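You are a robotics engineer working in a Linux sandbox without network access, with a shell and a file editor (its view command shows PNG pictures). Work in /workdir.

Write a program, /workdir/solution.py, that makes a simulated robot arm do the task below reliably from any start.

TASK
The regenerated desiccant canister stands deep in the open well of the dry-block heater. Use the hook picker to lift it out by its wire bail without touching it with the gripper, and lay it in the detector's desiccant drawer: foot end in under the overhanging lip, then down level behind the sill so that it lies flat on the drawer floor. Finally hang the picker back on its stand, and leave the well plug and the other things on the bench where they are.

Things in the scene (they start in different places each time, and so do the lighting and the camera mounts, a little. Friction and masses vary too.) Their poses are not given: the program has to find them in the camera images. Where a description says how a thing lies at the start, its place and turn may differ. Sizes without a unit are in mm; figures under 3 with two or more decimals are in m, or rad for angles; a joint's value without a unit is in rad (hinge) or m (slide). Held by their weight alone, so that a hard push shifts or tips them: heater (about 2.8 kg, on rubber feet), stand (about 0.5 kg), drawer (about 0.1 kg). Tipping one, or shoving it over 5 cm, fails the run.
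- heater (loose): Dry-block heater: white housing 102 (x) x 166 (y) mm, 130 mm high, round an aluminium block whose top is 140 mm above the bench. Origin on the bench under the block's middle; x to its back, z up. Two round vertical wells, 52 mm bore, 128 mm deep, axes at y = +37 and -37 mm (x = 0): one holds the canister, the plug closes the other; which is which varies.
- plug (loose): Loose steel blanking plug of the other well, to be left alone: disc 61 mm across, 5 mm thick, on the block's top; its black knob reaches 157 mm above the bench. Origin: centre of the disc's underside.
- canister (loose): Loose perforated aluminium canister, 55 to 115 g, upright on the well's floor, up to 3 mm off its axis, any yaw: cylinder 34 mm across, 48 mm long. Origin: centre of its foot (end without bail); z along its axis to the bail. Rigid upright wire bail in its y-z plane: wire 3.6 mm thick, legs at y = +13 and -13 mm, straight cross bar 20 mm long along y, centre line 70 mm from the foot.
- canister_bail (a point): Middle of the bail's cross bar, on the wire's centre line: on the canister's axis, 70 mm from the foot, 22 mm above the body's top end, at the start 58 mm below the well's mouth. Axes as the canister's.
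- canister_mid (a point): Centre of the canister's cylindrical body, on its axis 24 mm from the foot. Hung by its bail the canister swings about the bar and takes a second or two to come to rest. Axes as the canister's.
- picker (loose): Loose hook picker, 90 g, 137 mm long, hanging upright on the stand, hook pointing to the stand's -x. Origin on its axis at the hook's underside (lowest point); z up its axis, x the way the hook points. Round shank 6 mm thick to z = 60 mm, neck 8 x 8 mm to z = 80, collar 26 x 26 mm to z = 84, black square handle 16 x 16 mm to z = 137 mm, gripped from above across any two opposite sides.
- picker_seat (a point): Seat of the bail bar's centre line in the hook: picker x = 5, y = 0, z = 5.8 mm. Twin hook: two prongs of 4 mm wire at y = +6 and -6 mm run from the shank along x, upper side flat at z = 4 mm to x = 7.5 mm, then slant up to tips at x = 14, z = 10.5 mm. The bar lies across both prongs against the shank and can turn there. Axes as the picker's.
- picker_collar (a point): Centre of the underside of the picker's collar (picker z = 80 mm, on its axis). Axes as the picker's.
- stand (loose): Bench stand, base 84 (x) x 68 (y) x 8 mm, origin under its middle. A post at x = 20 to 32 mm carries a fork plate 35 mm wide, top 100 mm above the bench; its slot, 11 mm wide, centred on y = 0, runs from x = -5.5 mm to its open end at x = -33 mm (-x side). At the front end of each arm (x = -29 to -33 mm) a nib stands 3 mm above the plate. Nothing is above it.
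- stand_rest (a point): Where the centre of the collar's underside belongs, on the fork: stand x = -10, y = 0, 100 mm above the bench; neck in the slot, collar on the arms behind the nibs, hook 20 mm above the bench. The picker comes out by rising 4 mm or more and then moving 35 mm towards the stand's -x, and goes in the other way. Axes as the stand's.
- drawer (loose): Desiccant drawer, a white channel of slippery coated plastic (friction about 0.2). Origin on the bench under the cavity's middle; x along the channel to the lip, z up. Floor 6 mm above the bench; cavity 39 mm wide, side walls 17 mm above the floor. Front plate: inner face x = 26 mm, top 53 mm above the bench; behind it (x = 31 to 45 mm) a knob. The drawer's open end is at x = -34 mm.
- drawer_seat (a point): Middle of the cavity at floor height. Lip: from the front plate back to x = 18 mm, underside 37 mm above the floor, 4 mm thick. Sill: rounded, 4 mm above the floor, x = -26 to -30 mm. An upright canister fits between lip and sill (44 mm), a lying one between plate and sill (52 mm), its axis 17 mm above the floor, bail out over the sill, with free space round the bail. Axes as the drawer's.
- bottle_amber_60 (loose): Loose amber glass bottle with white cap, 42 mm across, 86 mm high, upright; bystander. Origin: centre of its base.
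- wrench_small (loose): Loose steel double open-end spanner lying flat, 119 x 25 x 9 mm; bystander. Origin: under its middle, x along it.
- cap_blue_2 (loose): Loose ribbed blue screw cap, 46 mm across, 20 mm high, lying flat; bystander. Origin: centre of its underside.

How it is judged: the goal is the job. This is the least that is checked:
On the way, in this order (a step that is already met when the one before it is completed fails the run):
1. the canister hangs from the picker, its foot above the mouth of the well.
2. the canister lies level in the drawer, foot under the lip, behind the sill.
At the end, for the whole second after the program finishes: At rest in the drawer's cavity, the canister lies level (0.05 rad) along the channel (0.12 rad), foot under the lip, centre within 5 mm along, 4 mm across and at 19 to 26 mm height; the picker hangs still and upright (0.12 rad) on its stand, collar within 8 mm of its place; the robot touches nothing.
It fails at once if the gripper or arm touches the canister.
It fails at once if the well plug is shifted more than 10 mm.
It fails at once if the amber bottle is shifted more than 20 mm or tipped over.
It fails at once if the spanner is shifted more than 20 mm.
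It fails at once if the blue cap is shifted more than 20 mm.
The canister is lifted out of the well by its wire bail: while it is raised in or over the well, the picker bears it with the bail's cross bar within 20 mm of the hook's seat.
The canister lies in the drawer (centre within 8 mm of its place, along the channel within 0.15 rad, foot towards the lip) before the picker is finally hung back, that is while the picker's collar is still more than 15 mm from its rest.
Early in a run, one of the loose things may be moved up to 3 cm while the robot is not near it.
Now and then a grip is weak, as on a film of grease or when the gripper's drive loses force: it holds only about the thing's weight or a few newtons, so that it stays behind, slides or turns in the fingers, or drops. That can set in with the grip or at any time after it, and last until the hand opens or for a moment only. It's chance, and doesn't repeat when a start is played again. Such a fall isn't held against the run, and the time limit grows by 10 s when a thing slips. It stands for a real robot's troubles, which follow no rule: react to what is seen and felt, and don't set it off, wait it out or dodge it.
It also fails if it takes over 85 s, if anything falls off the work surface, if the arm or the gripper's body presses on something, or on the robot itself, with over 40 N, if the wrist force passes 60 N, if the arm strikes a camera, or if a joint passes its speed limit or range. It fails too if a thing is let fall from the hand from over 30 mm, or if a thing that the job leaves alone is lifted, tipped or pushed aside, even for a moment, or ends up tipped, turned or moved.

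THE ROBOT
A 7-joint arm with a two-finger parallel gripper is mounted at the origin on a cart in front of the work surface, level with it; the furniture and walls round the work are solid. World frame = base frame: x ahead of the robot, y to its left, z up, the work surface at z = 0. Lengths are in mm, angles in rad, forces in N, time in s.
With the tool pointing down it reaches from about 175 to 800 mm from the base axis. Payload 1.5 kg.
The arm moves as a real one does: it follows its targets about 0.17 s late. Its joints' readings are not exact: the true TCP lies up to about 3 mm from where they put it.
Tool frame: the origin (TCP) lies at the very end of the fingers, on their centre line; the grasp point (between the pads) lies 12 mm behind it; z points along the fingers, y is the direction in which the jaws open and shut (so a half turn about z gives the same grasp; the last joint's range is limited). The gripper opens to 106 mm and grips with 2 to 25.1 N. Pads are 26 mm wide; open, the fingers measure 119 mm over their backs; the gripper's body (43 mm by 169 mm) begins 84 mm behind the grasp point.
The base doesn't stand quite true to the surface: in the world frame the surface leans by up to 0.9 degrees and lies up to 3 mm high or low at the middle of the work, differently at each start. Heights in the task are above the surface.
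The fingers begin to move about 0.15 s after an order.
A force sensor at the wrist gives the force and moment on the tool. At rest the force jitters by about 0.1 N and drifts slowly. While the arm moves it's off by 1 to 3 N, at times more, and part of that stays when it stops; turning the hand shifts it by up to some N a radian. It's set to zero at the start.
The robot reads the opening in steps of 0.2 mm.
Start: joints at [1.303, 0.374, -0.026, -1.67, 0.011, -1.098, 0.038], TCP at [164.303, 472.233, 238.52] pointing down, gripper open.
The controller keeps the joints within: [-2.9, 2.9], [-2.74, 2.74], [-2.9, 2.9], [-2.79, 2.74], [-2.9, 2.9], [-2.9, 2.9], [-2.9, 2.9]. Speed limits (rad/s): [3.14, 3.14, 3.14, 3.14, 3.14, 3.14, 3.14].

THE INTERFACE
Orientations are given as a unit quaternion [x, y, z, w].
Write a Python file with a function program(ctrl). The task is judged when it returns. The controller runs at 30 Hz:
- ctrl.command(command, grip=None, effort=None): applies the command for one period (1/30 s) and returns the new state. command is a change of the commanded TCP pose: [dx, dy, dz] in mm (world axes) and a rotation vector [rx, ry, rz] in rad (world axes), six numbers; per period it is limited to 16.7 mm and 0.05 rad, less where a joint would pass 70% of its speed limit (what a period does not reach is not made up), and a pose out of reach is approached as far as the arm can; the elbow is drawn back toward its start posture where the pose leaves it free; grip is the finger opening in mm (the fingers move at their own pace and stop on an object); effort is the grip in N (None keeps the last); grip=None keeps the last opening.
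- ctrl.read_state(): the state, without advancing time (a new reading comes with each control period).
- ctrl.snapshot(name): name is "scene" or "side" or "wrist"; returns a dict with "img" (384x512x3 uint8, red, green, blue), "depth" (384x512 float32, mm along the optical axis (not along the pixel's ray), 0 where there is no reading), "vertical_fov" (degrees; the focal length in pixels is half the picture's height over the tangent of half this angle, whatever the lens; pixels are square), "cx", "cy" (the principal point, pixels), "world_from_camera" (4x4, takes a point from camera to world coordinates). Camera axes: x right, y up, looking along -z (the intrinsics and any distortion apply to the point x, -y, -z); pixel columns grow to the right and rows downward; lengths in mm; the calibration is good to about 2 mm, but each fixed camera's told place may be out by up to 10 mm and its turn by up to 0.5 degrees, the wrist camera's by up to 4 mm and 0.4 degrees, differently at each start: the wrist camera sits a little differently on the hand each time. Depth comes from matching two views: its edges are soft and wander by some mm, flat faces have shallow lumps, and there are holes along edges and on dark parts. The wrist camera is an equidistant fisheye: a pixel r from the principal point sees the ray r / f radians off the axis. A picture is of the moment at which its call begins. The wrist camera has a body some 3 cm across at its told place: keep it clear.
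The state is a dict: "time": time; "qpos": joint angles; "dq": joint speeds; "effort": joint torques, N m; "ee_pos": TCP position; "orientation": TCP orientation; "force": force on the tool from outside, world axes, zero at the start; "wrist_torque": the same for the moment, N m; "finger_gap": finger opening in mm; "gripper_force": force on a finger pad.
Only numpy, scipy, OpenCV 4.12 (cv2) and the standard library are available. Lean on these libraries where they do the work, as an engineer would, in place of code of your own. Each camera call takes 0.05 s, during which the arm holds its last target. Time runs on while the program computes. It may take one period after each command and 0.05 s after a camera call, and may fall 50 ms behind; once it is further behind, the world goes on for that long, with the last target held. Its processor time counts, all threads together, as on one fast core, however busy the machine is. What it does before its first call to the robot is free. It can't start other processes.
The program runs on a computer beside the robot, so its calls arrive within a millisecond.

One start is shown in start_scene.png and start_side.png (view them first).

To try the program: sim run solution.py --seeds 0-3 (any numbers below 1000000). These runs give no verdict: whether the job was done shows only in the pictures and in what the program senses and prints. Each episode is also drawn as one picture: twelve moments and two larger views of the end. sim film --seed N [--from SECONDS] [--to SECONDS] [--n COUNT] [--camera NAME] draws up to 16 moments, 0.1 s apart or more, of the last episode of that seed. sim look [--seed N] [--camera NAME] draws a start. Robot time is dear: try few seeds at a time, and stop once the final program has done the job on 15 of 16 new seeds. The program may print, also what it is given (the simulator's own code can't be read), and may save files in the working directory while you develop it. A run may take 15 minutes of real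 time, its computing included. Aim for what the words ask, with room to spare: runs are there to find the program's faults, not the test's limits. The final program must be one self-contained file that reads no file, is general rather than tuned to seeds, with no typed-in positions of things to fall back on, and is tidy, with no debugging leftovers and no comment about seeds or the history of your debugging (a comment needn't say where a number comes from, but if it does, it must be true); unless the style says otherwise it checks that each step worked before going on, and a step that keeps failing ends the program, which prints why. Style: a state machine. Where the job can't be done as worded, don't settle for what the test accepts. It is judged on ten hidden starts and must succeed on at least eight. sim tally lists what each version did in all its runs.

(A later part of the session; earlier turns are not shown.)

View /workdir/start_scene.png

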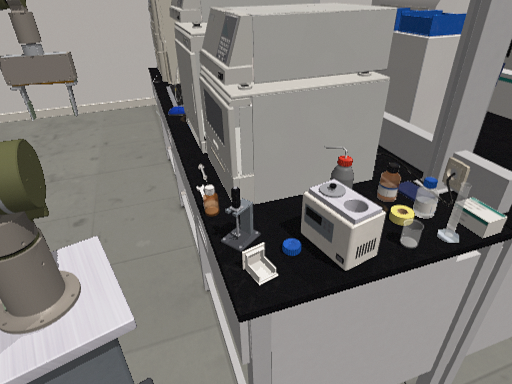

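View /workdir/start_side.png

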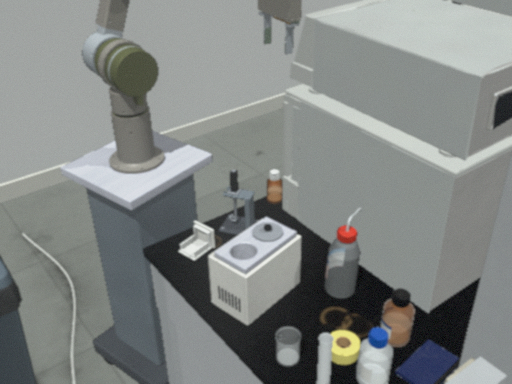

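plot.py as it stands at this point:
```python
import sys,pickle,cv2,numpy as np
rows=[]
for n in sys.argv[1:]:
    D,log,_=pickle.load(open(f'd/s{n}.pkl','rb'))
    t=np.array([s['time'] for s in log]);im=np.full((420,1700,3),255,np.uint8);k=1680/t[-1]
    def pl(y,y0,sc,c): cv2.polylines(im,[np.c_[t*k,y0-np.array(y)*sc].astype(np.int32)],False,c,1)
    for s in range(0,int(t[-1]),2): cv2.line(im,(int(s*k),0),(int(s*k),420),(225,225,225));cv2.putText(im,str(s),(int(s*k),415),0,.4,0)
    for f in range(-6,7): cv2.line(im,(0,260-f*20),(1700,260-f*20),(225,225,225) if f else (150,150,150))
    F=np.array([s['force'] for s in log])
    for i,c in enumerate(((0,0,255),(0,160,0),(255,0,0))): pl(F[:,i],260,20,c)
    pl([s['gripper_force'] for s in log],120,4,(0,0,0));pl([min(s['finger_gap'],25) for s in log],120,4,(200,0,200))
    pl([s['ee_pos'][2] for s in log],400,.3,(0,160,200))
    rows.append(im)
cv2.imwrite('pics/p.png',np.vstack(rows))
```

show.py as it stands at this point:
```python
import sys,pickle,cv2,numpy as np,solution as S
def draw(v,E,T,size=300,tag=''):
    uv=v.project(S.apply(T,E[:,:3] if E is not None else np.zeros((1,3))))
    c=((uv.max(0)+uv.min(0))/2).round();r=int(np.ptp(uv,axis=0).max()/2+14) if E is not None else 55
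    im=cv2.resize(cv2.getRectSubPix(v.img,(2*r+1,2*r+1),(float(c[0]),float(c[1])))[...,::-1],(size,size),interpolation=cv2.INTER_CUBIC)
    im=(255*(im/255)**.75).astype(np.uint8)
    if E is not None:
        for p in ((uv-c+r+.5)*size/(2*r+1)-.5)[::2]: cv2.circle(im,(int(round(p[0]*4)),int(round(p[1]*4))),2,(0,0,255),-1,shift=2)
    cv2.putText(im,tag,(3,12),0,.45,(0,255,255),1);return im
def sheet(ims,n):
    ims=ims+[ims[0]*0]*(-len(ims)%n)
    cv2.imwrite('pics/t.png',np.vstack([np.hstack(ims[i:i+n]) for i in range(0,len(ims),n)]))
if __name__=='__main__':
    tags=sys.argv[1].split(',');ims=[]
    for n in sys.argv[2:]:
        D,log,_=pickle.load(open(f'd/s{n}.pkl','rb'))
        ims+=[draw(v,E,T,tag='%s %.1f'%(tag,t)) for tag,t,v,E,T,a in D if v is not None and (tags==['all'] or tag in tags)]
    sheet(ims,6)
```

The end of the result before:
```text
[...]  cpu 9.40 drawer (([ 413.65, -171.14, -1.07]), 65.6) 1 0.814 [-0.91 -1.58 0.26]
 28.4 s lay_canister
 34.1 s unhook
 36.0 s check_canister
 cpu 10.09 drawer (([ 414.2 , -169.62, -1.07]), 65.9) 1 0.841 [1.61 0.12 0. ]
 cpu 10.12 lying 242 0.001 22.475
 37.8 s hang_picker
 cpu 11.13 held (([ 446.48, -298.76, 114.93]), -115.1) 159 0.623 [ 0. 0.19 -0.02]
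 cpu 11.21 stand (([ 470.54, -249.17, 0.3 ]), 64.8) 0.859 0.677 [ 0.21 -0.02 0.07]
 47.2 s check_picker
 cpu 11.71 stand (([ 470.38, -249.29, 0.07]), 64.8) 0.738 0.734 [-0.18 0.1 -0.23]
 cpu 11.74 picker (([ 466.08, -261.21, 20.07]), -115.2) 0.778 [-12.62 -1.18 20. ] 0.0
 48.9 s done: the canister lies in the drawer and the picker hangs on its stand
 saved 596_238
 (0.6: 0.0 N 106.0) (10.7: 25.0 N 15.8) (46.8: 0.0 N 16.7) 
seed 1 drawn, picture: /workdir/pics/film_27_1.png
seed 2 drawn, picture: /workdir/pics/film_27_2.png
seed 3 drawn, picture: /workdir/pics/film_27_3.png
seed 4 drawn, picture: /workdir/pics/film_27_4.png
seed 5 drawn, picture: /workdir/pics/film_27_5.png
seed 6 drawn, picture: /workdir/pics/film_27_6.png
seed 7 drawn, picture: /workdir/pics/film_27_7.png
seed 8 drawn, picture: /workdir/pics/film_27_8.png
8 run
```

```bash
cd /workdir; python3 plot.py 654_228 612_232 632_158; python3 show.py held,well,drawer,hang 654_228 630_236
```

View /workdir/pics/t.png

View /workdir/pics/p.png

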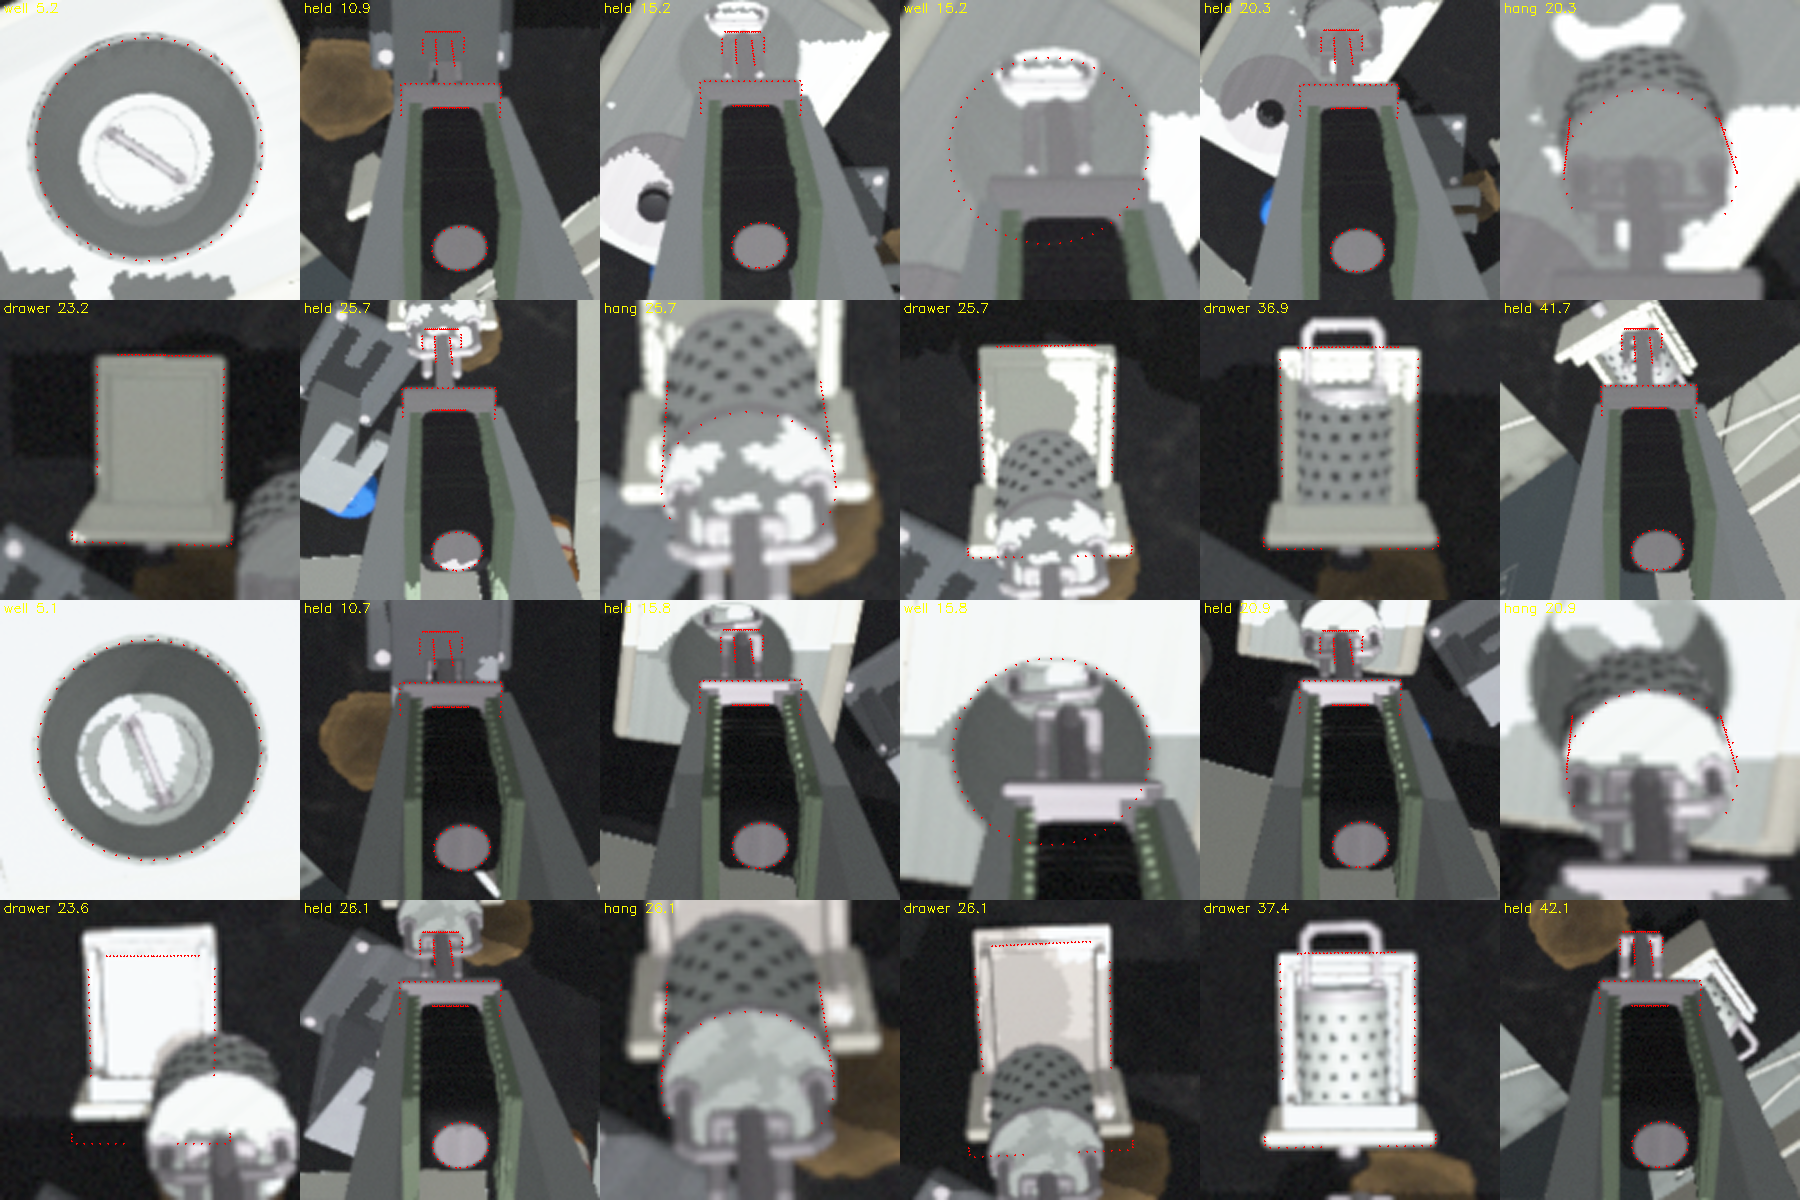

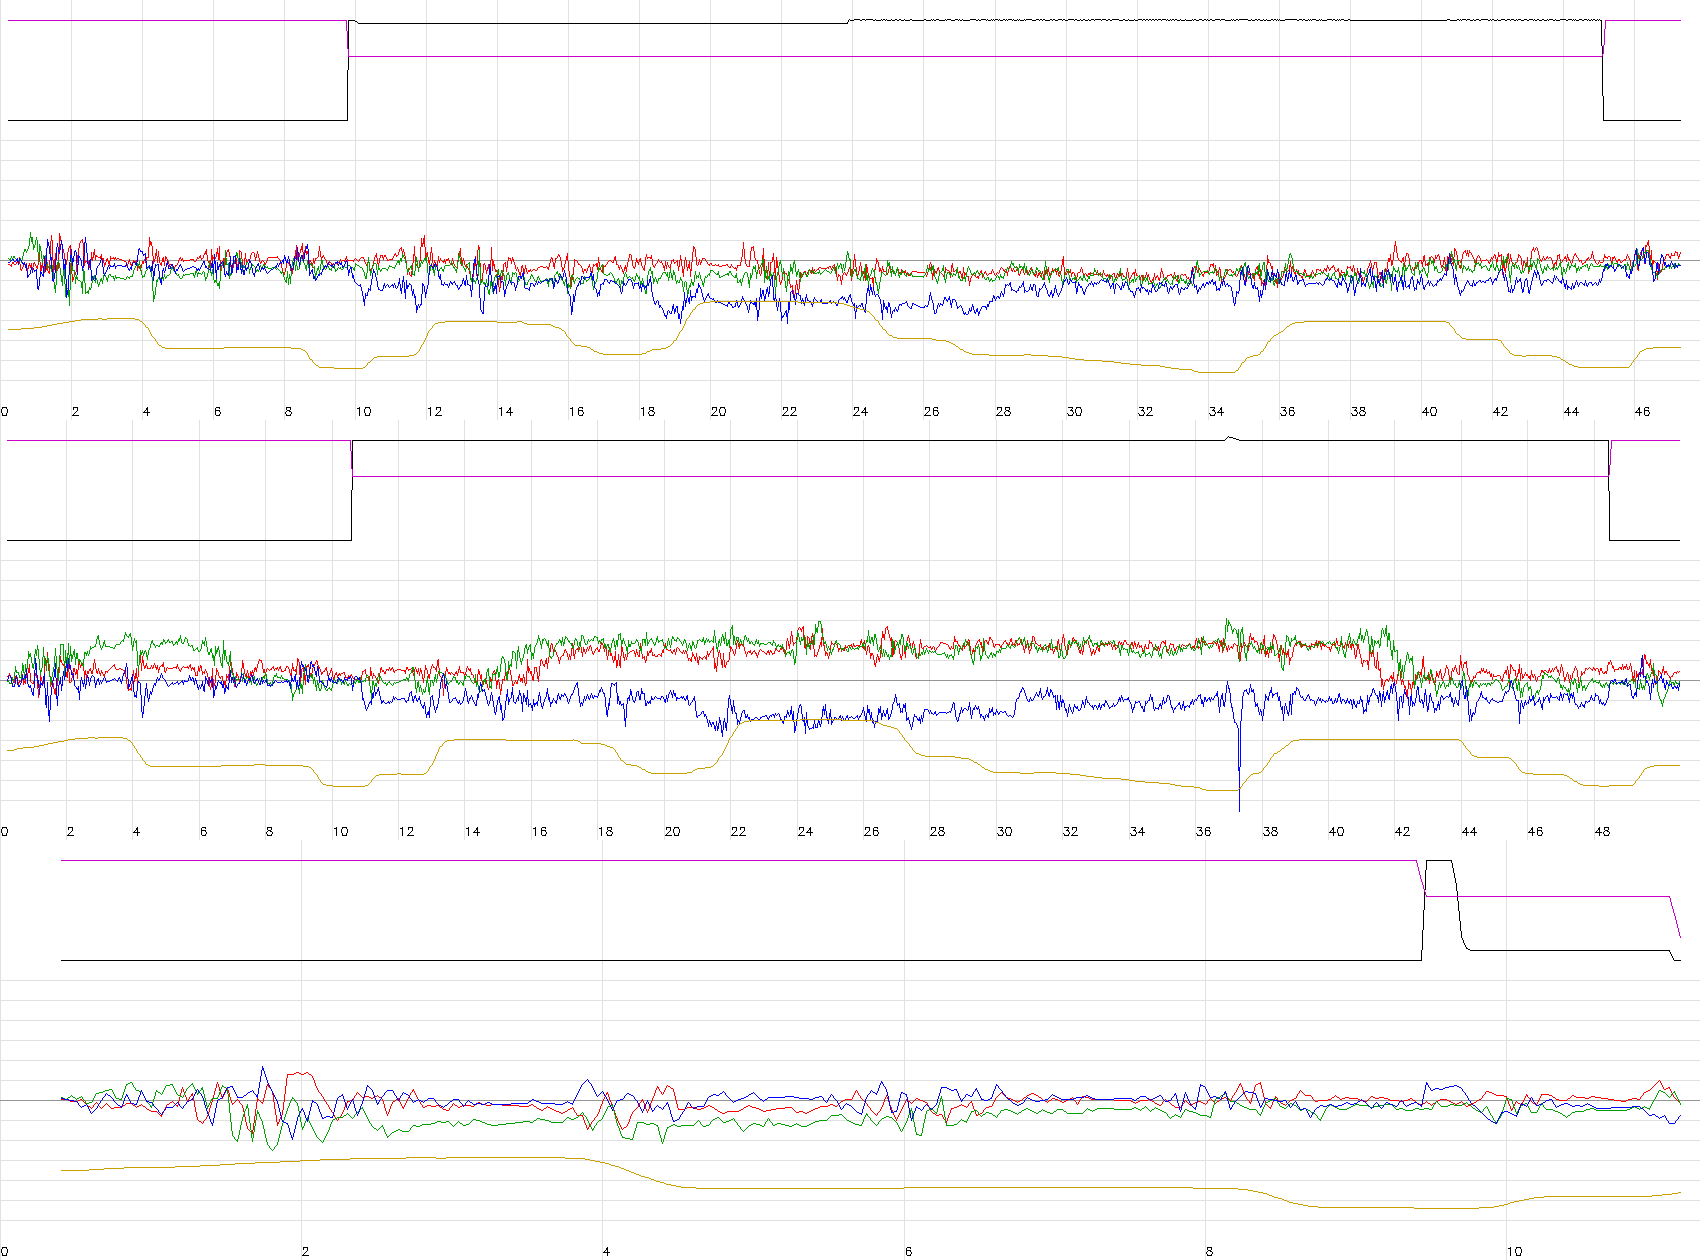

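```bash
cd /workdir; python3 show.py can 654_232 556_124 654_228 612_232 630_236 632_178 632_158 596_238 620_230; cat > a5.py <<'E'
import sys,pickle,cv2,numpy as np,solution as S,glob
np.set_printoptions(precision=2,suppress=True,linewidth=200)
UP=np.vstack([S.circle(5.3,138,1,.7),S.line((-6.2,-5,84),(-6.2,5,84),1,.3),S.mirrored(S.outline([(-13,0,84),(-13,-13,84),(-3,-13,84)],0,.7))])
for f in sorted(glob.glob('d/s*.pkl')):
    D,log,_=pickle.load(open(f,'rb'));o=[]
    for tag,t,v,E,T,a in D:
        if tag=='held':
            K,sc=v.fit(UP-[0,0,110,0,0,0,0],T@S.pose(z=110),x=4,y=1.5,pitch=.15);o.append((np.linalg.inv(T)@K@S.pose(z=-110))[:2,3])
    print(f,*o)
E
python3 a5.py
```

View /workdir/pics/t.png

```text
d/s556_124.pkl [ 0.19 -0.03] [ 0.19 -0.02] [-1.61  0.06] [-1.24 -0.02] [ 0.19 -0.01]
d/s596_238.pkl [-0.4   0.04] [-0.5  -0.09] [-1.27 -0.02] [-1.06  0.03] [-0.19 -0.01]
d/s612_232.pkl [-0.19  0.03] [-0.41  0.02] [-1.61 -0.08] [-1.22 -0.07] [-0.92 -0.03]
d/s620_230.pkl [-3.37 -0.07] [-0.88 -0.02] [-0.41 -0.01] [-1.34  0.04] [-0.58 -0.08]
d/s630_236.pkl [-0.1   0.07] [0.27 0.06] [-0.22 -0.03] [-1.16  0.  ] [-1.59 -0.01]
d/s632_158.pkl [-0.1  -0.01]
d/s632_178.pkl [-0.4  -0.05] [-0.23  0.03] [-0.4  -0.01] [-1.3  -0.01] [-0.63 -0.02]
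d/s654_228.pkl [0.48 0.07] [-1.65 -0.01] [-0.95 -0.02] [ 0.8  -0.02] [-1.18 -0.09]
d/s654_232.pkl [-0.09 -0.03] [ 0.56 -0.04] [ 0.14 -0.03] [-0.31 -0.05] [0.92 0.  ]
```

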